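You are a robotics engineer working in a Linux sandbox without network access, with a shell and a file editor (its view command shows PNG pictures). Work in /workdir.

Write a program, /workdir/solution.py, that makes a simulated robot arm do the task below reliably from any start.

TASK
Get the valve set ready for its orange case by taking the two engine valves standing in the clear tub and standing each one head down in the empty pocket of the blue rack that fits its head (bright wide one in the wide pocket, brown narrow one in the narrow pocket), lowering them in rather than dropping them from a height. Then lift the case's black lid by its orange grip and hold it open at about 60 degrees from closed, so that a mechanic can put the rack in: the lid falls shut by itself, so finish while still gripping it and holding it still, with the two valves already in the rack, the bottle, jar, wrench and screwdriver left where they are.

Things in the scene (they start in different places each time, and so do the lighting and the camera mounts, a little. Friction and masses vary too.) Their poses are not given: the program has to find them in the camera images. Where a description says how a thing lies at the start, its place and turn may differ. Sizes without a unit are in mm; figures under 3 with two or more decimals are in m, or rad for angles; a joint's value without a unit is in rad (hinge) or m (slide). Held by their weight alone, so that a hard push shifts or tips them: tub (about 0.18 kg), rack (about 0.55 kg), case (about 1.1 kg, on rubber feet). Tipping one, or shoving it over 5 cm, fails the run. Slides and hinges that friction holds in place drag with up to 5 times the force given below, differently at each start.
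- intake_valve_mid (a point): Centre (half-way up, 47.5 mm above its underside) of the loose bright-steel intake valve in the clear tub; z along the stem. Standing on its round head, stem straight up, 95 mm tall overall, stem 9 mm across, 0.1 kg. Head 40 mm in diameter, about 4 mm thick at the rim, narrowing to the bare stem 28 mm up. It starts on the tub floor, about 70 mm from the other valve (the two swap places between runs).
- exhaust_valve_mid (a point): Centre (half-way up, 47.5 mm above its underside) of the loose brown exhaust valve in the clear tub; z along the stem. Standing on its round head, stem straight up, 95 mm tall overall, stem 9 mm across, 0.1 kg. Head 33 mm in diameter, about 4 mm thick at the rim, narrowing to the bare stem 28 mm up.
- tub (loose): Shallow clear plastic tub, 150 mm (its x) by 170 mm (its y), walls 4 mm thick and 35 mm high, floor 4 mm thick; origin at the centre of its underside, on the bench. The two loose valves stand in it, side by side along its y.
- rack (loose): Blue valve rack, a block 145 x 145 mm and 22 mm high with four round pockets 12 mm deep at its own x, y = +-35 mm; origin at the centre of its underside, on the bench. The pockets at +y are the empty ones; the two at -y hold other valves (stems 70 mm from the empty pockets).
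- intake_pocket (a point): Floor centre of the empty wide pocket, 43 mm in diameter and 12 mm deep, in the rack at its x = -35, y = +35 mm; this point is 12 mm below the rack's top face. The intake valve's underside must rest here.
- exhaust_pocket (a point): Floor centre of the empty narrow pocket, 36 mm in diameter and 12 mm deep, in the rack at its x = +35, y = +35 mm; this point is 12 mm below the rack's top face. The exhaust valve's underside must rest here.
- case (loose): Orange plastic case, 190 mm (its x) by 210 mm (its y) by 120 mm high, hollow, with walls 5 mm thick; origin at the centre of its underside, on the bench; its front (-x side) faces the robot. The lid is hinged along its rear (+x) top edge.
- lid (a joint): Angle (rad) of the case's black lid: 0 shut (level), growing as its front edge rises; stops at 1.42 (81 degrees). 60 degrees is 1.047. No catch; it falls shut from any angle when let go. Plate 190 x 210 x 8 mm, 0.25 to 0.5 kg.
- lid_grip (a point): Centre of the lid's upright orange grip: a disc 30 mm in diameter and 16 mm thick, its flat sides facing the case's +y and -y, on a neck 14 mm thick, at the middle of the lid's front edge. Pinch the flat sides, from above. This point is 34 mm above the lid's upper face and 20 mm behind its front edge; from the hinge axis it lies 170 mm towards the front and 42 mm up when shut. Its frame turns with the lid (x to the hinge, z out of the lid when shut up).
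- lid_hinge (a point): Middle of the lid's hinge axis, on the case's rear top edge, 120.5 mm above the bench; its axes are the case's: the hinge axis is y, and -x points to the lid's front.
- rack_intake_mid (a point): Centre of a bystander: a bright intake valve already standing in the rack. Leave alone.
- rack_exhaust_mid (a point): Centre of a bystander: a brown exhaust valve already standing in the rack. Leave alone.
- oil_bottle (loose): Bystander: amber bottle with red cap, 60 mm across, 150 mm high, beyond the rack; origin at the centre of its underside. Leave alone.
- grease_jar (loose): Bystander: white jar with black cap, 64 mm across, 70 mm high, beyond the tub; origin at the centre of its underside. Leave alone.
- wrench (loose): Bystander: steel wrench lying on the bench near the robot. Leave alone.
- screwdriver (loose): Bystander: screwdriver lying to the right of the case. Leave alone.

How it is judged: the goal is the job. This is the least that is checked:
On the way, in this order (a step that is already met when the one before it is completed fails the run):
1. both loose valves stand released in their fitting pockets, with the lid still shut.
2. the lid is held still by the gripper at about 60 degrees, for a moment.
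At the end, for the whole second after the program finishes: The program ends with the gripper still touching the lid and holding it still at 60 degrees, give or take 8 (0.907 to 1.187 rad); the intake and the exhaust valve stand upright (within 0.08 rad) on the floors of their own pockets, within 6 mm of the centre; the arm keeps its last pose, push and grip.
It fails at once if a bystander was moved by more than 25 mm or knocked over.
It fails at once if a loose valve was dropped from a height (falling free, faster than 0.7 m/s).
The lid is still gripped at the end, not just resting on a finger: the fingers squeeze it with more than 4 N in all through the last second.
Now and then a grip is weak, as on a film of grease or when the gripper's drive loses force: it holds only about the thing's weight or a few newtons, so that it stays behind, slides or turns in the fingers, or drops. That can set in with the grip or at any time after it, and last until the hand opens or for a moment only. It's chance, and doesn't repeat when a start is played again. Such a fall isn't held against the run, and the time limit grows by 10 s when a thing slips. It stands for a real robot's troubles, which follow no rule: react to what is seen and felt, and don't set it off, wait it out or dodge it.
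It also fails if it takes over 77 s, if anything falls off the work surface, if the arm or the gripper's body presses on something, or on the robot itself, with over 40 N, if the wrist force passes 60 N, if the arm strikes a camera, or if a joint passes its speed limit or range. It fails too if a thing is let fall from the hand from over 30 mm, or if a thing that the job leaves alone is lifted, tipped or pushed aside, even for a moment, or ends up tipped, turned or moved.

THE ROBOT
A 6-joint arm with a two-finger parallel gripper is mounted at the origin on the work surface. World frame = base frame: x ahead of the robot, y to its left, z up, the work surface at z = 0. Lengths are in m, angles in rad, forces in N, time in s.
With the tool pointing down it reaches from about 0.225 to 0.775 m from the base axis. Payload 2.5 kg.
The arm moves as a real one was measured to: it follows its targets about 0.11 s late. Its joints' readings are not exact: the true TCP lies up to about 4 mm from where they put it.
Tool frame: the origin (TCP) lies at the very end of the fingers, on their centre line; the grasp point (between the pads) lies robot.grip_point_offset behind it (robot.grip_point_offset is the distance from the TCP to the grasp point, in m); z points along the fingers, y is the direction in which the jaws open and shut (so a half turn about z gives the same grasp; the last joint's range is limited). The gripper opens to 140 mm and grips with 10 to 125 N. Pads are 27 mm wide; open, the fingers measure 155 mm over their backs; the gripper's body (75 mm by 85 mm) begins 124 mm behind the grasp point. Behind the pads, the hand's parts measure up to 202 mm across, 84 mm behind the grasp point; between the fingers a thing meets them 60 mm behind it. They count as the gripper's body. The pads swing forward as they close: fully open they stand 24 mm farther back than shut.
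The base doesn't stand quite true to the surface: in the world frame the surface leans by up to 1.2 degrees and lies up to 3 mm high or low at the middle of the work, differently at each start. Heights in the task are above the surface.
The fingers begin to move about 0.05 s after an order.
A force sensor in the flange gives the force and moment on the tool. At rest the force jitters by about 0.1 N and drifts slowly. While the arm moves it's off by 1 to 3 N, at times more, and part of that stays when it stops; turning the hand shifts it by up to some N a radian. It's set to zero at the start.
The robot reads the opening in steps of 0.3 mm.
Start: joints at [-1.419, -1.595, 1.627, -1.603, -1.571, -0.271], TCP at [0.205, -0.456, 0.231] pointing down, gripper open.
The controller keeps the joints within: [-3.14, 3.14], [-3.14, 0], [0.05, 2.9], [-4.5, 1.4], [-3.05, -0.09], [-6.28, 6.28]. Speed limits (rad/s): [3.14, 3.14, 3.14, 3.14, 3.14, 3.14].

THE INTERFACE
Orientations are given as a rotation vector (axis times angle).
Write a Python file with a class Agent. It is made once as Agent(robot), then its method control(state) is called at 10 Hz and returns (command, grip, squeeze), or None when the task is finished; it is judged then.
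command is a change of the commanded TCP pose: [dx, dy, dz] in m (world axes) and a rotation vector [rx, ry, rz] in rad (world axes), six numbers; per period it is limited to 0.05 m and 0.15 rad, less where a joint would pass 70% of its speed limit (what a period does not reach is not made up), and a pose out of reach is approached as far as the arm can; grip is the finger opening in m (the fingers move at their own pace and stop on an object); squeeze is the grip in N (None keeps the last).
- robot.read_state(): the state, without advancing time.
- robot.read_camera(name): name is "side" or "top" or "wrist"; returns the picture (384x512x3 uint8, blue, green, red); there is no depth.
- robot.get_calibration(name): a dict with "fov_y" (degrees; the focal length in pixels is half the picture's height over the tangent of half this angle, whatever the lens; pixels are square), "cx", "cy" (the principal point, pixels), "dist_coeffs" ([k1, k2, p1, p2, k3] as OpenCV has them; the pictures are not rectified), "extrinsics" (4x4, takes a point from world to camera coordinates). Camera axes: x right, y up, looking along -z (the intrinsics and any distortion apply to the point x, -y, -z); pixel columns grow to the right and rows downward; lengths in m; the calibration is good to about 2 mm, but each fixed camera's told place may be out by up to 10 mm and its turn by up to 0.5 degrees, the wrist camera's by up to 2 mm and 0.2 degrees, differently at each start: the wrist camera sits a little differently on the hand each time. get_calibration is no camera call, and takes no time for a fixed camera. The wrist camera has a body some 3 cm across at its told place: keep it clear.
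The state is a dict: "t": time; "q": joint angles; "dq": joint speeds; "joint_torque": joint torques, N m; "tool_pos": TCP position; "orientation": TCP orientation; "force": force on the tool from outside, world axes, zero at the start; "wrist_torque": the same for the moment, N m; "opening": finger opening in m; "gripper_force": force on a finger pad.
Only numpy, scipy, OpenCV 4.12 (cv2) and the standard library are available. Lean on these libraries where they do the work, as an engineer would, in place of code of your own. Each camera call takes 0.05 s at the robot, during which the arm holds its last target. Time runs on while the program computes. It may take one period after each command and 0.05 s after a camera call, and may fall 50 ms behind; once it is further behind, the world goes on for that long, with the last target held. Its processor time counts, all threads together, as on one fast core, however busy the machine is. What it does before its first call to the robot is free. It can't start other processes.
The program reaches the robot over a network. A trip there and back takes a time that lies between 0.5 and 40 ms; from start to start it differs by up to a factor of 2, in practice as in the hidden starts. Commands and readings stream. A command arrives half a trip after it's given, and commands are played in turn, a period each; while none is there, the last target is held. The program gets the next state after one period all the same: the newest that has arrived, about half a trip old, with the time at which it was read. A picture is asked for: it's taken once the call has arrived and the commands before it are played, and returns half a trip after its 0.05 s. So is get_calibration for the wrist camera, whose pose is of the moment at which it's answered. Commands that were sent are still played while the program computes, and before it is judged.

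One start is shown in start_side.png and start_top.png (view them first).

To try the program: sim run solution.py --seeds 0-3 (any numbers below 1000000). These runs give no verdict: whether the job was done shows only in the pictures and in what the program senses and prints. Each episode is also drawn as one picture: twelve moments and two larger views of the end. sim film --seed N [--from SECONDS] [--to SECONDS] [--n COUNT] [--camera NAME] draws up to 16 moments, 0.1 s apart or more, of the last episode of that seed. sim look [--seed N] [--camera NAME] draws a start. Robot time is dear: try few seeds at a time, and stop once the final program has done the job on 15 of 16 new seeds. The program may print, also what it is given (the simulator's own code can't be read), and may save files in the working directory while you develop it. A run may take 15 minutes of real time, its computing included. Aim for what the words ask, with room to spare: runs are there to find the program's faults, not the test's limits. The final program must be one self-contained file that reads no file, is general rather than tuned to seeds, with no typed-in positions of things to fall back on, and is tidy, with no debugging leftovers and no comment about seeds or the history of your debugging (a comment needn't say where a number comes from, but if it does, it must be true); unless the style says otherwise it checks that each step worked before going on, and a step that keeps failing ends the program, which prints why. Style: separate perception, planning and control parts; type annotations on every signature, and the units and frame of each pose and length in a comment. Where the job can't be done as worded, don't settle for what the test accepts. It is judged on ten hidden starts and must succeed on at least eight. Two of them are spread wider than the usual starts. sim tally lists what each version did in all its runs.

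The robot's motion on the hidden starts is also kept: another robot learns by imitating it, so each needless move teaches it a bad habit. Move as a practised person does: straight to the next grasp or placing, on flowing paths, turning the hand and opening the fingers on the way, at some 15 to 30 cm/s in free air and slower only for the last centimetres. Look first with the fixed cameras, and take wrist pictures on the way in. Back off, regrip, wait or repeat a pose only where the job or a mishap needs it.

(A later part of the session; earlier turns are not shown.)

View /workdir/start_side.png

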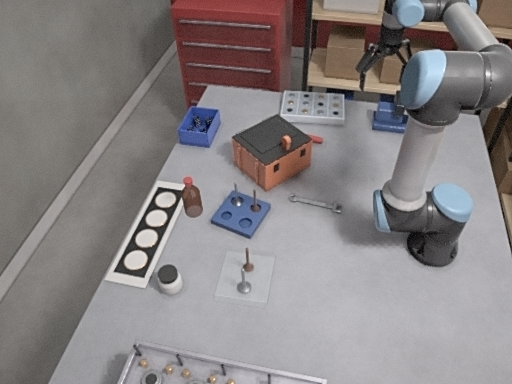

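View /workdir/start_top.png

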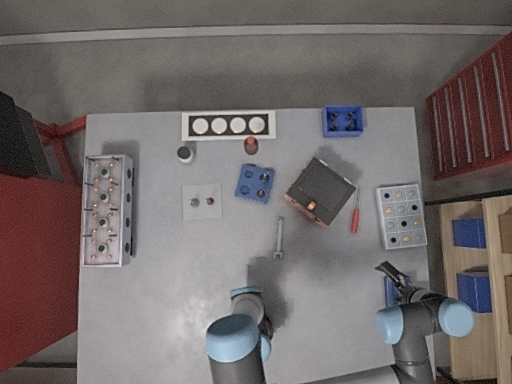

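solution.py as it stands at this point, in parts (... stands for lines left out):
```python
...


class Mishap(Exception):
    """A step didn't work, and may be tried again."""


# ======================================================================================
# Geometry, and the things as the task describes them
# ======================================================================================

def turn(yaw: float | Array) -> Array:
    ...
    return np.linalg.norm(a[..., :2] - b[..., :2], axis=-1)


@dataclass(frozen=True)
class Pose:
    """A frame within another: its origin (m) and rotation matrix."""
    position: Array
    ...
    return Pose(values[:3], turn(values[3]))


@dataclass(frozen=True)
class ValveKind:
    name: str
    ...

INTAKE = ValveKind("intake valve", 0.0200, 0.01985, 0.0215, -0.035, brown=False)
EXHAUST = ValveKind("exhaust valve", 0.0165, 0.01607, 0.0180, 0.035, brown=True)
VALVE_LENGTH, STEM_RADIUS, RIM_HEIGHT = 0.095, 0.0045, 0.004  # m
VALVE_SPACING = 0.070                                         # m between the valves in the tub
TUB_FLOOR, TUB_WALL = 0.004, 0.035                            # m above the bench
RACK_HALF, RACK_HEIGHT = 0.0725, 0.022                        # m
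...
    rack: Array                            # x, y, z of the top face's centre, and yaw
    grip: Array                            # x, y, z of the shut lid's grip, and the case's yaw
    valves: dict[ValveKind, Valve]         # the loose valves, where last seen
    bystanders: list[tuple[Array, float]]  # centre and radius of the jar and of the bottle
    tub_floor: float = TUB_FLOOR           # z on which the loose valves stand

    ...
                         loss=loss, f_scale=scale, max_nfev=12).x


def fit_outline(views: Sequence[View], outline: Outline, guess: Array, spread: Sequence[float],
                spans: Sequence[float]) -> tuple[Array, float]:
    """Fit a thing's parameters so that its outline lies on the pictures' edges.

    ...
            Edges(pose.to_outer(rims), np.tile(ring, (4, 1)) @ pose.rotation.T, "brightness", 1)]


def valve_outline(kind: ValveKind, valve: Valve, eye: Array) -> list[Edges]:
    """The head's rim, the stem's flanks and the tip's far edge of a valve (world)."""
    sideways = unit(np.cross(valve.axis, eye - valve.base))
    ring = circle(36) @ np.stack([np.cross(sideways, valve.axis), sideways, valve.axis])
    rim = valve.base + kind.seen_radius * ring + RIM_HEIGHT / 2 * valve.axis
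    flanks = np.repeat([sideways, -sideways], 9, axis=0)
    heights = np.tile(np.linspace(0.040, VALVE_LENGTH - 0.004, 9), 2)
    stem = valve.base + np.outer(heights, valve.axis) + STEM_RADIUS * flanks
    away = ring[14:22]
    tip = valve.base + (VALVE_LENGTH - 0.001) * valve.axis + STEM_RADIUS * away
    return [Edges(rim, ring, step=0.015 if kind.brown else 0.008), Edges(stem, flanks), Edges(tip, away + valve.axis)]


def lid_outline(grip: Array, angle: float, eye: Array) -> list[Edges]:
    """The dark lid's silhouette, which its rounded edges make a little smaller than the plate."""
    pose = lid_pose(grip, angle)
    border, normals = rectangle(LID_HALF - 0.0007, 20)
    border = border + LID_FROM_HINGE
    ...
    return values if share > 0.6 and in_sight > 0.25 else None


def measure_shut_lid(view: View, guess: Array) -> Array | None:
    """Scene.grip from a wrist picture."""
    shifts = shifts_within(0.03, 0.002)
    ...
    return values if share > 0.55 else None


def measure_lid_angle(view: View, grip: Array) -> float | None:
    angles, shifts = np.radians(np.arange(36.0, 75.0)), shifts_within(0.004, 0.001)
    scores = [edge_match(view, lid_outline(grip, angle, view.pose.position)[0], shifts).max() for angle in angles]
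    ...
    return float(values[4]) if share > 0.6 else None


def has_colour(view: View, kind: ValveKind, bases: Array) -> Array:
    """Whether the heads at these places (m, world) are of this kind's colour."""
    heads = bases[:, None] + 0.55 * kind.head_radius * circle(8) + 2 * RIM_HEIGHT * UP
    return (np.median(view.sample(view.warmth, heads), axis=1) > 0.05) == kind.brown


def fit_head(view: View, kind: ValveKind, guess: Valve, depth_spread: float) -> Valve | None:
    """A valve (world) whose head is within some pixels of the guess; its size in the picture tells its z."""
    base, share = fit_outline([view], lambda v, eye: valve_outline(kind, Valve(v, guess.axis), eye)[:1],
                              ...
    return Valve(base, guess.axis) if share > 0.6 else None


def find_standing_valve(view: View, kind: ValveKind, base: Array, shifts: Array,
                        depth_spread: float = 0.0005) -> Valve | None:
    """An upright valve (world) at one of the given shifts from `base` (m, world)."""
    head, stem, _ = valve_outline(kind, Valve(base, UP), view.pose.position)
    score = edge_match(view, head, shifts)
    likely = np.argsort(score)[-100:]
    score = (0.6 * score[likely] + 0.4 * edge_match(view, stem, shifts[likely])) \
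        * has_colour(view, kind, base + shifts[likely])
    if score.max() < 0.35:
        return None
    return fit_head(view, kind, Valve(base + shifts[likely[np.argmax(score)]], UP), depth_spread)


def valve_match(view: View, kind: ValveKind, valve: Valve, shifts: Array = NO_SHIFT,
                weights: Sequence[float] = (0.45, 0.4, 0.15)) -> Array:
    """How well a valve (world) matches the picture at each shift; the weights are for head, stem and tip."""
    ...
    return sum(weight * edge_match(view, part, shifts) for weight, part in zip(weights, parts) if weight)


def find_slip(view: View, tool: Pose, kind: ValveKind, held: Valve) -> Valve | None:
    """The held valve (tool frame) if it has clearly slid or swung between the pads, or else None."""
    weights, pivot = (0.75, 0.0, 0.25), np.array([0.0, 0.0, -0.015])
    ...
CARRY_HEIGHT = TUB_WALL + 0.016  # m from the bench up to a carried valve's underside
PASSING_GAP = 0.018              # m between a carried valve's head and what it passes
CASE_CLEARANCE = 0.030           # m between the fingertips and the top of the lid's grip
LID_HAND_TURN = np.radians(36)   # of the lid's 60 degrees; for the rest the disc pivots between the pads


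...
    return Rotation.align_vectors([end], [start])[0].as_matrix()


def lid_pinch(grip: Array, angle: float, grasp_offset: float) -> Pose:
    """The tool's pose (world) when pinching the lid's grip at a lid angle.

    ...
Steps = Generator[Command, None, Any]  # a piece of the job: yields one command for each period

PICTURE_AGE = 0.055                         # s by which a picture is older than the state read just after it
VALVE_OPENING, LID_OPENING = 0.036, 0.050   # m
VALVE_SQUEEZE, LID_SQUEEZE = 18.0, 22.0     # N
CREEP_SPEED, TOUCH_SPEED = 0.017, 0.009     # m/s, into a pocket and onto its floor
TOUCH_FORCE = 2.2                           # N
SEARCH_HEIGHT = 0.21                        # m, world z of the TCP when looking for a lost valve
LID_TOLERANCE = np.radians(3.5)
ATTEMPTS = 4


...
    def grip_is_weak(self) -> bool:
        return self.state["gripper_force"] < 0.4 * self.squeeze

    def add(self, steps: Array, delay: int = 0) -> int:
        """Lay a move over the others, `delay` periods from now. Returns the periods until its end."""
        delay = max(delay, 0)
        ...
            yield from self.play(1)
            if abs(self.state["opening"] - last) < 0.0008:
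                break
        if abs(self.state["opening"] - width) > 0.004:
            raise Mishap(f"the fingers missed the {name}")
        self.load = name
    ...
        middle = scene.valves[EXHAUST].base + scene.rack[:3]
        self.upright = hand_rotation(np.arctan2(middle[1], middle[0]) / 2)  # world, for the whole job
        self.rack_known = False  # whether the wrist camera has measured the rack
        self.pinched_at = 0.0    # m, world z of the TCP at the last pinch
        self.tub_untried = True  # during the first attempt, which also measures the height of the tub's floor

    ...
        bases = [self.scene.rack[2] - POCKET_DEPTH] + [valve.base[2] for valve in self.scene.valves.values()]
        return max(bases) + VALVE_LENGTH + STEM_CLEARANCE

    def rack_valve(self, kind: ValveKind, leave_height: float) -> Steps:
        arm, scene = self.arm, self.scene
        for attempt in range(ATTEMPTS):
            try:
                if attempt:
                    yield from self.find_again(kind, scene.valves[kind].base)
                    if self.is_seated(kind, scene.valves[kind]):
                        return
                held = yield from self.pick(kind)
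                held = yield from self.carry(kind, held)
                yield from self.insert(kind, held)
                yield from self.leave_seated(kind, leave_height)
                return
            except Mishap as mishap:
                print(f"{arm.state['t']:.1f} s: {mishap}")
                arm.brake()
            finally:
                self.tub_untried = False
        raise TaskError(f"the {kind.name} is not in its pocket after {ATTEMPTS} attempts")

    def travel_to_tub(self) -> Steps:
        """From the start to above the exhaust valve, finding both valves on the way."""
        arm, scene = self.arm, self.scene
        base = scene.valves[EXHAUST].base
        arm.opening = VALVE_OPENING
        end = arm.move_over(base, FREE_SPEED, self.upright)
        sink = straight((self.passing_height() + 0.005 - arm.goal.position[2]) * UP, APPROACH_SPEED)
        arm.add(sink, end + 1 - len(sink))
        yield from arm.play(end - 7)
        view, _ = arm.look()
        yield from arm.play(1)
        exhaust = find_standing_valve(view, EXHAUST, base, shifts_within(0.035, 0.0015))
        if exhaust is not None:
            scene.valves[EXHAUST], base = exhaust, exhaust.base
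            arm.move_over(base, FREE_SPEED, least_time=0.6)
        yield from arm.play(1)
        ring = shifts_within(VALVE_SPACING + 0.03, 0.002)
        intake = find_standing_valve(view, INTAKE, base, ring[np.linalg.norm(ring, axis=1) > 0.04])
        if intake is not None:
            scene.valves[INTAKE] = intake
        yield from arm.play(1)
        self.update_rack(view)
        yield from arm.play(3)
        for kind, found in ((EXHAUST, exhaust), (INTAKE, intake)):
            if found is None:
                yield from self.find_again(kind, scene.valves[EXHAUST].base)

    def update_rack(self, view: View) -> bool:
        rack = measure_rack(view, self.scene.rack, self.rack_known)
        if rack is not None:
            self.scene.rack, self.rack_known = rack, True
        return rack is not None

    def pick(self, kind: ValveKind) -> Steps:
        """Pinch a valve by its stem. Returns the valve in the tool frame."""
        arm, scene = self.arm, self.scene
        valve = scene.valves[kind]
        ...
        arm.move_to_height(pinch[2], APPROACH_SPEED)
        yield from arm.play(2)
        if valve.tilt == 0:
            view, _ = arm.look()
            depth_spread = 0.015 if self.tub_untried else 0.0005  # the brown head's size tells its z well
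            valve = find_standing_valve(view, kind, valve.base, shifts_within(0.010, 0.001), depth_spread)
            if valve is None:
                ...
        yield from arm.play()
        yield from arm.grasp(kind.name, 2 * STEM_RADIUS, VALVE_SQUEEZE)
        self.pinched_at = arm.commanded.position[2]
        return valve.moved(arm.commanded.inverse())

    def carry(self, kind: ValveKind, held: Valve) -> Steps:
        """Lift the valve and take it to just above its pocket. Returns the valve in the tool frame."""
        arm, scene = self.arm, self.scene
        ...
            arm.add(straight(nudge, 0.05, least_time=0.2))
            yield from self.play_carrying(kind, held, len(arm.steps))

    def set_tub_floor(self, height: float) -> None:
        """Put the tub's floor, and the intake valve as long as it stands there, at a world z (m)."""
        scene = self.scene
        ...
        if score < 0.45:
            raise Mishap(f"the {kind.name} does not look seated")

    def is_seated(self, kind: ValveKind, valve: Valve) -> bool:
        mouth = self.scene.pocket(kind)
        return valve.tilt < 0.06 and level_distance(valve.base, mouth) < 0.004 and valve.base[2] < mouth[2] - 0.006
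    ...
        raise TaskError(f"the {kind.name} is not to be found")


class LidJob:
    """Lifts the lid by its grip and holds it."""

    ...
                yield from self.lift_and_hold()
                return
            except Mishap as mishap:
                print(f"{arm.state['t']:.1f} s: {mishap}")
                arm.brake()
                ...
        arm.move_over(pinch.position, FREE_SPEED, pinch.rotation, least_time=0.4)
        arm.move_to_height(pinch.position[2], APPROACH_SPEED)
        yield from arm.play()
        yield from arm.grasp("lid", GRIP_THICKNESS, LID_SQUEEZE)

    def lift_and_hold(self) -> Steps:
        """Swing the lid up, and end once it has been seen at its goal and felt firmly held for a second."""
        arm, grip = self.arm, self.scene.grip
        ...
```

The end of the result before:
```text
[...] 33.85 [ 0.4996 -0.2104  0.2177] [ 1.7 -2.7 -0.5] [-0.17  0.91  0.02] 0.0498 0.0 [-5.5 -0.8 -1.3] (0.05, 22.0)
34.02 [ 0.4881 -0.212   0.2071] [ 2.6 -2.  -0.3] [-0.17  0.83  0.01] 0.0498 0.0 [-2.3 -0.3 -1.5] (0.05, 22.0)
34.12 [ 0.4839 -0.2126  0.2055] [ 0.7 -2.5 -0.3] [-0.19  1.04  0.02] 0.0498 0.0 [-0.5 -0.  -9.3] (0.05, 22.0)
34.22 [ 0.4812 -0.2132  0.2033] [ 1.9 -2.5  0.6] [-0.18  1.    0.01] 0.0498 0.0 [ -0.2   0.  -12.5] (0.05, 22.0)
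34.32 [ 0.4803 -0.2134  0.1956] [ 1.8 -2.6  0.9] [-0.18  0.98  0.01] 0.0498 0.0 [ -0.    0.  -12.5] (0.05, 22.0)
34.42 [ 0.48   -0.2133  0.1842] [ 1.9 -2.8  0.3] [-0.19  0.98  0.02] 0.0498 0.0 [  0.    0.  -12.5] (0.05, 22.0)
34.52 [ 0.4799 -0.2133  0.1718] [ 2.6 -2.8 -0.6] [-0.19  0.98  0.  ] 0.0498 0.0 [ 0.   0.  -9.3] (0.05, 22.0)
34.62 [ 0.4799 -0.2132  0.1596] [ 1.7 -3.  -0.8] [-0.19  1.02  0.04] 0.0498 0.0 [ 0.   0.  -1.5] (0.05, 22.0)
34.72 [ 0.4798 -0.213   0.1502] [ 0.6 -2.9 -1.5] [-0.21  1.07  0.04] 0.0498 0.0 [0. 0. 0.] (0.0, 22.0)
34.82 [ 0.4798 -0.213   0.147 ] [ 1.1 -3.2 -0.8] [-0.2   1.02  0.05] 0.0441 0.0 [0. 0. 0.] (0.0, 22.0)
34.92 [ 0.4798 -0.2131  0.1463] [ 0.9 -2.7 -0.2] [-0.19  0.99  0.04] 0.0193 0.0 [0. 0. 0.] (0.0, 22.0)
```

```bash
cd /workdir; python3 - <<'E'
s=open('solution.py').read()
def rep(a,b):
    global s
    assert s.count(a)==1,(s.count(a),a)
    s=s.replace(a,b)
def between(a,b,new):
    global s
    i=s.index(a);j=s.index(b,i); s=s[:i]+new+s[j:]

rep('''    """A step didn't work, and may be tried again."""
''','''    """A step didn't work, and may be tried again."""


class Disturbance(Mishap):
    """The carried valve is felt to loosen or to touch something, but may still be in the hand."""
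''')
rep("VALVE_LENGTH, STEM_RADIUS, RIM_HEIGHT = 0.095, 0.0045, 0.004  # m\n","VALVE_LENGTH, STEM_RADIUS = 0.095, 0.0045                     # m\nRIM_HEIGHT, NECK_HEIGHT = 0.004, 0.028                        # m above a valve's underside\n")
rep("    bystanders: list[tuple[Array, float]]  # centre and radius of the jar and of the bottle","    bystanders: list[tuple[Array, float]]  # centre of the top, and radius, of the bottle and of the jar")

between("def valve_outline","def lid_outline",'''def valve_outline(kind: ValveKind, valve: Valve, eye: Array) -> list[Edges]:
    """The head's rim, the stem's flanks and the tip's far edge of a valve (world)."""
    ray = unit(eye - valve.base)
    sideways = unit(np.cross(valve.axis, ray))
    ring = circle(36) @ np.stack([np.cross(sideways, valve.axis), sideways, valve.axis])
    rim = valve.base + kind.seen_radius * ring + RIM_HEIGHT / 2 * valve.axis
    flanks = np.repeat([sideways, -sideways], 9, axis=0)
    heights = np.tile(np.linspace(NECK_HEIGHT + 0.008, VALVE_LENGTH - 0.004, 9), 2)
    stem = valve.base + np.outer(heights, valve.axis) + STEM_RADIUS * flanks
    away = ring[14:22]
    tip = valve.base + (VALVE_LENGTH - 0.001) * valve.axis + STEM_RADIUS * away
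    return [Edges(rim, unit(np.cross(np.cross(valve.axis, ring), ray)), step=0.015 if kind.brown else 0.008),
            Edges(stem, flanks), Edges(tip, away + valve.axis)]


''')

between("def measure_shut_lid","def measure_lid_angle",'''def measure_shut_lid(view: View, guess: Array, doubt: float) -> Array | None:
    """Scene.grip from a wrist picture, within `doubt` (m) of the guess."""
    shifts = shifts_within(doubt, 0.002)
    disc = guess[:3] + 0.006 * circle(6) + 0.7 * GRIP_RADIUS * UP
    score = edge_match(view, shut_lid_outline(guess, view.pose.position)[0], shifts) \\
        + np.clip(view.sample(view.orangeness, disc + shifts[:, None]), 0, 0.15).mean(1)
    values, share = fit_outline([view], shut_lid_outline, guess + np.append(shifts[np.argmax(score)], 0),
                                np.array([0.25, 0.25, 0.17, 1.0]) * doubt, (8, 4, 2, 2))
    return values if share > 0.5 else None


''')

between("def find_standing_valve","def valve_match",'''def find_standing_valve(view: View, kind: ValveKind, base: Array, shifts: Array,
                        depth_spread: float = 0.0005) -> Valve | None:
    """An upright valve (world) at one of the given shifts from `base` (m, world)."""
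    likely = shifts[np.argsort(valve_match(view, kind, Valve(base, UP), shifts, (1, 0, 0)))[-100:]]
    score = valve_match(view, kind, Valve(base, UP), likely, (0.6, 0.4, 0)) * has_colour(view, kind, base + likely)
    if score.max() < 0.35:
        return None
    rough = Valve(base + likely[np.argmax(score)], UP)
    return fit_head(view, kind, rough, depth_spread) or rough


''')

between("def find_slip","# ======================================================================================\n# Planning",'''def follow_held_valve(view: View, tool: Pose, kind: ValveKind, held: Valve) -> Valve | None:
    """The valve in the hand (tool frame): `held` itself, unless it has clearly slid or swung; None if not seen."""
    weights, pivot = (0.75, 0.0, 0.25), np.array([0.0, 0.0, -0.015])
    as_before = valve_match(view, kind, held.moved(tool), shifts_within(0.001, 0.0005), weights).max()
    if as_before > 0.7:
        return held
    best, best_score = held if as_before > 0.4 else None, max(as_before + 0.2, 0.55)
    for swing in pitch(np.radians(np.arange(-24, 25, 1.5))):
        swung = Valve(pivot + swing @ (held.base - pivot), swing @ held.axis)
        slides = -np.outer(np.arange(-0.004, VALVE_LENGTH - held.base[2], 0.001), swung.axis)
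        score = valve_match(view, kind, swung.moved(tool), slides @ tool.rotation.T, weights)
        if score.max() > best_score:
            best, best_score = Valve(swung.base + slides[np.argmax(score)], swung.axis), score.max()
    return best


def valve_guesses(view: View, kind: ValveKind, scene: Scene, around: Array) -> list[Valve]:
    """The likeliest ways (world) in which a valve stands, leans or lies within 0.13 m of a point."""
    around = around * LEVEL
    shifts = shifts_within(0.13, 0.002)
    for other in scene.other_valves(kind):
        shifts = shifts[level_distance(around + shifts, other) > 0.018]
    shifts[:, 2] = scene.ground(around + shifts)

    def best_at(axis: Array, places: Array) -> tuple[float, Valve]:
        score = valve_match(view, kind, Valve(around, axis), places) * has_colour(view, kind, around + places, axis)
        return score.max(), Valve(around + places[np.argmax(score)], axis)

    score = valve_match(view, kind, Valve(around, UP), shifts, (1, 0, 0)) * has_colour(view, kind, around + shifts)
    heads = shifts[np.argsort(score)[-40:]]
    standing = [best_at(UP, heads)]
    for degrees in range(3, 31, 3):
        tilt = np.radians(degrees)
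        standing += [best_at(np.cos(tilt) * UP + np.sin(tilt) * way, heads + kind.head_radius * np.sin(tilt) * UP)
                     for way in circle(2 * degrees)]
    lying, places = [], shifts[::2] + kind.head_radius * UP
    for way in circle(60):
        axis = unit(way - (kind.head_radius - STEM_RADIUS) / VALVE_LENGTH * UP)
        score = valve_match(view, kind, Valve(around, axis), places, (0, 1, 0))
        lying.append(best_at(axis, places[np.argsort(score)[-150:]]))
    return [valve for family in (standing, lying)
            for score, valve in sorted(family, key=lambda guess: -guess[0])[:5] if score > 0.3]


def search_valve(views: Sequence[View], kind: ValveKind, scene: Scene, around: Array) -> Valve | None:
    """A valve (world) in any attitude near a point (m, world), from pictures taken at different places."""
    best, best_score = None, 0.45
    for guess in valve_guesses(views[0], kind, scene, around):
        values, _ = fit_outline(views, lambda v, eye: valve_outline(kind, Valve(v[:3], unit(v[3:])), eye),
                                np.append(guess.base, guess.axis), (0.005, 0.005, 0.005, 0.1, 0.1, 0.1), (5, 3, 2, 2))
        valve = Valve(values[:3], unit(values[3:]))
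        score = np.mean([valve_match(view, kind, valve)[0] for view in views])
        if score > best_score:
            best, best_score = valve, score
    return best


''')
between("def has_colour","def fit_head",'''def has_colour(view: View, kind: ValveKind, bases: Array, axis: Array = UP) -> Array:
    """Whether valves with their undersides at these places (m, world) are of this kind's colour."""
    heads = bases[:, None] + 0.4 * kind.head_radius * circle(8) + 2 * RIM_HEIGHT * axis
    return (np.median(view.sample(view.warmth, heads), axis=1) > 0.05) == kind.brown


''')

rep("def lid_pinch(",'''def hand_fits(scene: Scene, kind: ValveKind, tool: Pose) -> bool:
    """Whether a leaning hand (world) at one valve is within reach and clear of the other things."""
    depths = np.linspace(0, 0.33, 23)  # m behind the TCP
    half_x = np.interp(depths, [0, 0.10, 0.14, 0.26, 0.33], [0.014, 0.02, 0.04, 0.045, 0.065])
    half_y = np.interp(depths, [0, 0.04, 0.06, 0.12, 0.15, 0.33], [0.021, 0.021, 0.06, 0.075, 0.045, 0.065])
    hull = [np.stack([x * half_x, y * half_y, -depths], -1) for x in (-1, 0, 1) for y in (-1, -0.5, 0, 0.5, 1)]
    camera = np.array([0.085, 0.0, -0.225]) + 0.025 * circle(8)
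    points = tool.to_outer(np.vstack([*hull, camera]))
    tops = [(base + VALVE_LENGTH * UP, STEM_RADIUS) for base in scene.other_valves(kind)] + scene.bystanders
    blocked = [(level_distance(points, top) < radius + 0.015) & (points[:, 2] < top[2] + 0.01) for top, radius in tops]
    in_case = lid_pose(scene.grip, 0.0).to_inner(points) - LID_FROM_HINGE
    blocked.append(np.all(np.abs(in_case[:, :2]) < LID_HALF + 0.03, axis=1) & (in_case[:, 2] < 0.06))
    wrist = np.linalg.norm(tool.to_outer(-0.33 * UP)[:2])
    return not np.any(blocked) and REACH[0] + 0.08 < wrist < REACH[1]


def plan_righting(scene: Scene, kind: ValveKind, hand: Array) -> tuple[Pose, Pose] | None:
    """Tool poses (world) to pinch a lying valve and to stand it on the spot, turning least from the rotation `hand`.

    The hand leans over the valve's tip for the first and the other way for the second.
    """
    valve = scene.valves[kind]
    heading = np.arctan2(valve.axis[1], valve.axis[0])
    way = unit(valve.axis * LEVEL)
    raising = Rotation.from_rotvec(np.cross(way, UP) * (valve.tilt - RIGHTING_TILT)).as_matrix()
    spot = valve.base + 0.01 * way
    spot[2] = scene.ground(spot)
    plans = []
    for lean in np.radians([40.0, 28.0]):
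        for rotation in (hand_rotation(heading, -lean), hand_rotation(heading + np.pi, lean)):
            pinch = Pose(valve.base + RIGHTING_PINCH * valve.axis, rotation)
            for swivel in np.radians(np.arange(-90, 91, 30)):
                change = turn(swivel) @ raising
                stand = Pose(spot + change @ (pinch.position - valve.base), change @ rotation)
                if hand_fits(scene, kind, pinch) and hand_fits(scene, kind, stand):
                    effort = Rotation.from_matrix([rotation @ hand.T, change, stand.rotation @ hand.T]).magnitude()
                    plans.append((effort.sum() - 2 * lean, pinch, stand))
    return min(plans, key=lambda plan: plan[0])[1:] if plans else None


def lid_pinch(''')
rep("LID_HAND_TURN = ","RIGHTING_PINCH = 0.052           # m along a lying valve, from its underside to the TCP\nRIGHTING_TILT = np.radians(10)   # a valve let go at this tilt settles on its head by itself\nLID_HAND_TURN = ")
rep("= 18.0, 22.0     # N","= 13.0, 22.0     # N\nRIGHTING_SQUEEZE = 50.0                     # N, as only the pads' corners reach a lying stem")
rep("TOUCH_FORCE = 2.2                           # N","TOUCH_FORCE, BUMP_FORCE = 2.2, 6.0          # N, while creeping and while carrying")
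rep("ATTEMPTS = 4","ATTEMPTS = 5")

between("    def rack_valve","    def update_rack",'''    def rack_valve(self, kind: ValveKind, leave_height: float) -> Steps:
        arm, scene = self.arm, self.scene
        for attempt in range(ATTEMPTS):
            try:
                if attempt:
                    yield from self.find_again(kind, scene.valves[kind].base)
                if self.is_seated(kind):
                    return
                if scene.valves[kind].tilt > np.radians(35):
                    yield from self.stand_up(kind)
                    yield from self.find_again(kind, scene.valves[kind].base)
                yield from self.pick(kind)
                yield from self.lift(kind)
                yield from self.carry(kind)
                yield from self.insert(kind)
                yield from self.leave_seated(kind, leave_height)
                return
            except Mishap as mishap:
                arm.report(mishap)
                arm.brake()
            finally:
                self.tub_untried = False
        raise TaskError(f"the {kind.name} is not in its pocket after {ATTEMPTS} attempts")

    def travel_to_tub(self) -> Steps:
        """From the start to above the exhaust valve, finding both valves on the way."""
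        arm, scene = self.arm, self.scene
        arm.opening = VALVE_OPENING
        end = arm.move_over(scene.valves[EXHAUST].base, FREE_SPEED, self.upright)
        sink = straight((self.passing_height() + 0.005 - arm.goal.position[2]) * UP, APPROACH_SPEED)
        arm.add(sink, end + 1 - len(sink))
        yield from arm.play(end - 7)
        ring = shifts_within(VALVE_SPACING + 0.03, 0.002)
        ring = ring[np.linalg.norm(ring, axis=1) > VALVE_SPACING - 0.03]
        for _ in range(2):  # the second picture, taken at rest, is only for when the first was too blurred
            view, _ = arm.look()
            yield from arm.play(1)
            exhaust = find_standing_valve(view, EXHAUST, scene.valves[EXHAUST].base, shifts_within(0.035, 0.0015))
            if exhaust is not None:
                scene.valves[EXHAUST] = exhaust
                arm.move_over(exhaust.base, FREE_SPEED, least_time=0.6)
            yield from arm.play(1)
            intake = find_standing_valve(view, INTAKE, scene.valves[EXHAUST].base, ring)
            if intake is not None:
                scene.valves[INTAKE] = intake
            yield from arm.play(1)
            self.update_rack(view)
            yield from arm.play(3)
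            if exhaust is not None and INTAKE in scene.valves:
                return
            yield from arm.play()
        for kind in (INTAKE, EXHAUST):
            yield from self.find_again(kind, scene.valves[EXHAUST].base)

''')
rep('''        """Pinch a valve by its stem. Returns the valve in the tool frame."""''','''        """Pinch a standing or leaning valve by its stem."""''')
rep('''        return valve.moved(arm.commanded.inverse())''','''        self.held = valve.moved(arm.commanded.inverse())''')
rep('''        self.pinched_at = 0.0 ''','''        self.held = Valve(PINCH_HEIGHT * UP, -UP)  # tool frame: the valve in the hand
        self.pinched_at = 0.0 ''')
between("    def carry(self","    def set_tub_floor",'''    def lift(self, kind: ValveKind) -> Steps:
        """Start lifting the valve, and put it back unless it comes along firmly."""
        arm = self.arm
        lifted = self.rise_to_carry()
        yield from arm.play(lifted - 2)
        view, tool = arm.look()
        self.refine(view, tool, kind)
        if arm.grip_is_weak or follow_held_valve(view, tool, kind, self.held) not in (self.held, None):
            arm.brake()
            arm.move_to_height(self.pinched_at + 0.003, 0.08)
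            yield from arm.play()
            raise Mishap(f"the {kind.name} did not come along firmly")

    def rise_to_carry(self) -> int:
        """Add the lift that takes the held valve clear of the tub's wall. Returns the periods until its end."""
        base = self.held.moved(self.arm.goal).base
        return self.arm.add(straight(max(self.scene.tub_floor - TUB_FLOOR + CARRY_HEIGHT - base[2], 0) * UP, 0.15))

    def carry(self, kind: ValveKind) -> Steps:
        """Take the valve to just above its pocket. If it is disturbed, stop, look, and go on or set it down."""
        arm = self.arm
        for _ in range(ATTEMPTS):
            try:
                yield from self.glide_to_pocket(kind)
                return
            except Disturbance as disturbance:
                arm.report(disturbance)
            arm.brake()
            arm.add(straight(0.006 * UP, 0.1, least_time=0.1))
            yield from arm.play(4)
            seen = follow_held_valve(*arm.look(), kind, self.held)
            if seen is None or not arm.holds(2 * STEM_RADIUS, 0.0015):
                break
            self.held = seen
            yield from arm.play(self.rise_to_carry() - 2)
        yield from arm.lower_until_touch(self.scene.tub_floor + PINCH_HEIGHT)
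        raise Mishap(f"the {kind.name} is set down to be gripped anew")

    def glide_to_pocket(self, kind: ValveKind) -> Steps:
        arm, scene = self.arm, self.scene
        end = arm.add(along(carry_path(scene, kind, self.held.moved(arm.goal).base), CARRY_SPEED))
        yield from self.play_guarded(kind, end - 6)
        view, tool = arm.look()
        yield from self.play_guarded(kind, 1)
        self.check_held(view, tool, kind)
        self.refine(view, tool, kind)
        self.aim(view, tool, kind, 0.3)
        yield from self.play_guarded(kind, len(arm.steps) - 3)
        gap = 0.005 if self.rack_known else 0.018  # m above the rack
        arm.add(straight((scene.rack[2] + gap - self.held.moved(arm.goal).base[2]) * UP, 0.05))
        yield from self.play_guarded(kind, max(len(arm.steps) - 3, 4))
        for _ in range(3):
            view, tool = arm.look()
            self.check_held(view, tool, kind)
            if self.aim(view, tool, kind, 0.2) < 0.003:
                yield from self.play_guarded(kind, max(len(arm.steps) - 1, 2))
                return
            yield from self.play_guarded(kind, len(arm.steps) + 1)
        raise Disturbance("the pocket can't be made out")

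    def play_guarded(self, kind: ValveKind, periods: int) -> Steps:
        """Play on with a valve in the hand, feeling for trouble and noting where the valve would land."""
        arm = self.arm
        first, was_weak = arm.state, arm.grip_is_weak
        for _ in range(periods):
            yield from arm.play(1)
            self.scene.valves[kind] = self.held.moved(tool_pose(arm.state))
            push = arm.state["force"] - first["force"]
            if push[2] > BUMP_FORCE or np.linalg.norm(push) > 2 * BUMP_FORCE:
                raise Disturbance(f"the {kind.name} touched something")
            if (arm.grip_is_weak and not was_weak) or not arm.holds(2 * STEM_RADIUS, 0.002):
                raise Disturbance(f"the grip on the {kind.name} has loosened")

    def check_held(self, view: View, tool: Pose, kind: ValveKind) -> None:
        if follow_held_valve(view, tool, kind, self.held) not in (self.held, None):
            raise Disturbance(f"the {kind.name} has shifted between the pads")

    def refine(self, view: View, tool: Pose, kind: ValveKind) -> None:
        """Correct the held valve's place, by up to 2 mm along the pads, to match its head in the picture."""
        seen = fit_head(view, kind, self.held.moved(tool), 0.003 if self.tub_untried else 0.0005)
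        if seen is not None and abs(tool.to_inner(seen.base)[0] - self.held.base[0]) < 0.002:
            self.held = seen.moved(tool.inverse())

    def aim(self, view: View, tool: Pose, kind: ValveKind, least_time: float) -> float:
        """Bend the move so that the valve ends upright over its pocket. Returns the size (m) of the correction."""
        arm, held = self.arm, self.held
        view.hide(tool.to_outer(held.base + (kind.head_radius + 0.001) * circle(24) + RIM_HEIGHT / 2 * held.axis))
        seen = self.update_rack(view)
        goal, rotation = arm.goal, None
        valve = held.moved(goal)
        if valve.tilt > 0.05:
            rotation = rotation_between(valve.axis, UP) @ goal.rotation
            valve = held.moved(Pose(goal.position, rotation))
        error = self.scene.pocket(kind) - valve.base
        arm.move_over(goal.position + error, CARRY_SPEED, rotation, least_time=least_time)
        return float(np.linalg.norm(error[:2])) if seen else np.inf

    def insert(self, kind: ValveKind) -> Steps:
        """Lower the valve to its pocket's floor; if it lands on the rim, lift it a little and aim again."""
        arm, scene = self.arm, self.scene
        for nudge in [np.zeros(3), *(0.0015 * circle(4)[[0, 2, 1, 3]])]:
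            hang = arm.goal.position[2] - self.held.moved(arm.goal).base[2]
            touched = yield from arm.lower_until_touch(scene.rack[2] - POCKET_DEPTH + hang)
            depth = scene.rack[2] + hang - arm.goal.position[2]
            print("depth", touched, depth)
            if depth > 0.6 * POCKET_DEPTH:
                if touched and self.tub_untried:
                    felt = self.pinched_at - (arm.goal.position[2] - scene.rack[2] + POCKET_DEPTH)
                    self.set_tub_floor(float(np.clip(felt, scene.tub_floor - 0.002, scene.tub_floor + 0.002)))
                return
            arm.report(f"the {kind.name} landed on the pocket's rim")
            arm.add(straight(0.005 * UP, 0.05))
            yield from arm.play(len(arm.steps) + 1)
            view, tool = arm.look()
            self.held = follow_held_valve(view, tool, kind, self.held) or self.held
            self.aim(view, tool, kind, 0.2)
            arm.add(straight(nudge, 0.05, least_time=0.2))
            yield from arm.play()
        yield from arm.lower_until_touch(arm.goal.position[2] - POCKET_DEPTH)
        raise Mishap(f"the {kind.name} is set down to be gripped anew")

''')
between("    def is_seated","class LidJob",'''    def is_seated(self, kind: ValveKind) -> bool:
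        valve, mouth = self.scene.valves[kind], self.scene.pocket(kind)
        return valve.tilt == 0 and level_distance(valve.base, mouth) < 0.004

    def find_again(self, kind: ValveKind, around: Array) -> Steps:
        """Open the hand, rise, and find a valve near a point (m, world) from two viewpoints."""
        arm, scene = self.arm, self.scene
        yield from arm.release(VALVE_OPENING)
        delay = arm.move_to_height(SEARCH_HEIGHT, FREE_SPEED) - 3
        ahead, left = self.upright[:, 0], -self.upright[:, 1]
        for spot in (around, around + 0.12 * left, around - 0.12 * left, around - 0.12 * ahead, around + 0.1 * ahead):
            views = []
            for side in (-1, 1):
                arm.move_over(spot - 0.05 * ahead + 0.04 * side * left, FREE_SPEED, self.upright, delay)
                yield from arm.play(len(arm.steps) + 2)
                views.append(arm.look()[0])
                delay = 0
            self.update_rack(views[0])
            valve = search_valve(views, kind, scene, spot)
            print("found", valve)
            if valve is not None:
                scene.valves[kind] = valve if valve.tilt > 0.07 else Valve(valve.base, UP)
                return
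        raise TaskError(f"the {kind.name} is not to be found")

    def stand_up(self, kind: ValveKind) -> Steps:
        """Pinch a fallen valve, turn it nearly upright in the air and set it down where its head lay."""
        arm, scene = self.arm, self.scene
        plan = plan_righting(scene, kind, arm.goal.rotation)
        if plan is None:
            raise TaskError(f"the {kind.name} has fallen over where the hand can't stand it up")
        pinch, stand = plan
        arm.report(f"standing the {kind.name} up again")
        arm.opening = RIGHTING_OPENING
        arrived = arm.move_over(pinch.position, FREE_SPEED, pinch.rotation)
        arm.move_to_height(pinch.position[2] + 0.035, FREE_SPEED, arrived - 3)
        yield from arm.play()
        yield from arm.lower_until_touch(pinch.position[2] - 0.003)
        arm.add(straight(0.001 * UP, CREEP_SPEED, least_time=0.1))
        yield from arm.grasp(kind.name, 2 * STEM_RADIUS, RIGHTING_SQUEEZE)
        offset = arm.commanded.position - pinch.position
        stand_at = stand.position + stand.rotation @ pinch.rotation.T @ offset
        risen = arm.move_to_height(self.passing_height() + 0.04, CARRY_SPEED)
        turned = arm.move_over(stand_at, CARRY_SPEED, stand.rotation, risen - 4)
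        arm.move_to_height(stand_at[2] + 0.015, APPROACH_SPEED, turned - 3)
        scene.valves[kind] = Valve(stand.position * LEVEL, UP)
        yield from arm.play()
        yield from arm.lower_until_touch(stand_at[2] - 0.002)
        yield from arm.release(VALVE_OPENING)


''')
rep("VALVE_OPENING, LID_OPENING = 0.036, 0.050   # m","VALVE_OPENING, LID_OPENING = 0.036, 0.050   # m\nRIGHTING_OPENING = 0.024                    # m")
rep('''    def add(self, steps''','''    def holds(self, width: float, tolerance: float) -> bool:
        """Whether the fingers have stopped on something of that width (m); the pads give a little."""
        return abs(self.state["opening"] + 0.001 - width) < tolerance

    def report(self, event: object) -> None:
        print(f"{self.state['t']:.1f} s: {event}")

    def add(self, steps''')
rep('''        if abs(self.state["opening"] - width) > 0.004:''','''        if not self.holds(width, 0.004):''')
rep('''                print(f"{arm.state['t']:.1f} s: {mishap}")''','''                arm.report(mishap)''')
between('''        view, _ = arm.look()
        yield from arm.play(1)
        grip = measure_shut''','''        yield from arm.grasp("lid"''','''        if not (yield from self.aim(0.03)):
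            raise Mishap("the shut lid is not to be seen")
        arm.move_to_height(lid_pinch(scene.grip, 0.0, self.grasp_offset).position[2], APPROACH_SPEED)
        yield from arm.play(3)
        yield from self.aim(0.006)
        yield from arm.play()
''')
rep('''    def lift_and_hold''','''    def aim(self, doubt: float) -> Steps:
        """Measure the lid, within `doubt` (m) of where it's thought, and steer over its grip. Returns if it was seen."""
        arm, scene = self.arm, self.scene
        view, _ = arm.look()
        yield from arm.play(1)
        grip = measure_shut_lid(view, scene.grip, doubt)
        print("grip", scene.grip, grip)
        if grip is not None:
            scene.grip = grip
            pinch = lid_pinch(grip, 0.0, self.grasp_offset)
            arm.move_over(pinch.position, FREE_SPEED, pinch.rotation)
        return grip is not None

    def lift_and_hold''')
rep('''@dataclass(frozen=True)
class Valve:''','''@dataclass(frozen=True, eq=False)
class Valve:''')
rep('''spread: Sequence[float],
                spans''','''spread: Sequence[float] | Array,
                spans''')
open('solution.py','w').write(s)
E
cat > t9.py <<'E'
from solution import *
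import pickle,time
np.set_printoptions(precision=3,suppress=True)
def views(R):
    out=[]
    for t,im,cp,cr,tp,tr,o in R['pics']:
        v=View(im,R['lens'],Pose(cp,cr));v.tool=Pose(tp,tr);hide_fingers(v,v.tool,o);v.t=t;out.append(v)
    return out
def scene(R): return survey(*[View(im,c,camera_pose(c)) for n,im,c in R['fixed'][:2]])
if __name__=='__main__':
  for f,I,ar in [('372.549',[(4,5),(6,7),(8,9)],[.55,.17,0]),('357.823',[(6,7),(8,9)],[.65,.14,0]),('354.860',[(-2,-1)],[.55,.15,0]),('380.078',[(3,4)],[.48,.2,0])]:
    R=pickle.load(open(f'data/run1799216{f}.pkl','rb'));V=views(R);sc=scene(R)
    for i,j in I:
        t=time.time();v=search_valve([V[i],V[j]],EXHAUST,sc,np.array(ar));print(f,v,round(time.time()-t,1),v and [valve_match(w,EXHAUST,v) for w in (V[i],V[j])])
        if v and v.tilt>.7: sc.valves[EXHAUST]=v;p=plan_righting(sc,EXHAUST,hand_rotation(0));print('   ',p and (p[0].rotation[:,2],p[1].rotation[:,2]))
  R=pickle.load(open(f'data/run1799216357.823.pkl','rb'));V=views(R);sc=scene(R)
  e=find_standing_valve(V[0],EXHAUST,sc.valves[EXHAUST].base,shifts_within(.035,.0015));print(e)
  ring=shifts_within(.1,.002);print(find_standing_valve(V[0],INTAKE,sc.valves[EXHAUST].base,ring[np.linalg.norm(ring,axis=1)>.04]))
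  for i in (0,5,6,7): print(measure_rack(V[i],sc.rack,False))
E
python3 t9.py
```

```text
372.549 Valve(base=array([0.54 , 0.169, 0.022]), axis=array([ 0.989, -0.009, -0.149])) 2.0 [array([0.599]), array([0.711])]
    None
372.549 Valve(base=array([0.541, 0.161, 0.028]), axis=array([ 0.993,  0.053, -0.109])) 1.4 [array([0.668]), array([0.638])]
    None
372.549 Valve(base=array([0.543, 0.176, 0.021]), axis=array([ 0.991, -0.12 , -0.06 ])) 1.5 [array([0.719]), array([0.546])]
    None
357.823 Valve(base=array([0.66 , 0.131, 0.021]), axis=array([-0.232,  0.97 , -0.066])) 1.8 [array([0.829]), array([0.822])]
    None
357.823 Valve(base=array([0.661, 0.132, 0.021]), axis=array([-0.255,  0.963, -0.093])) 1.8 [array([0.78]), array([0.821])]
    None
354.860 Valve(base=array([0.564, 0.095, 0.021]), axis=array([-0.986, -0.14 ,  0.09 ])) 1.3 [array([0.795]), array([0.727])]
    (array([ 0.636,  0.09 , -0.766]), array([-0.565, -0.08 , -0.821]))
380.078 Valve(base=array([0.487, 0.209, 0.014]), axis=array([-0.   ,  0.315,  0.949])) 1.6 [array([0.902]), array([0.16])]
Valve(base=array([0.573, 0.285, 0.004]), axis=array([0., 0., 1.]))
Valve(base=array([0.606, 0.348, 0.004]), axis=array([0., 0., 1.]))
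None
[ 0.663  0.007  0.019 -0.059]
[ 0.661  0.007  0.019 -0.06 ]
[ 0.662  0.007  0.019 -0.061]
```

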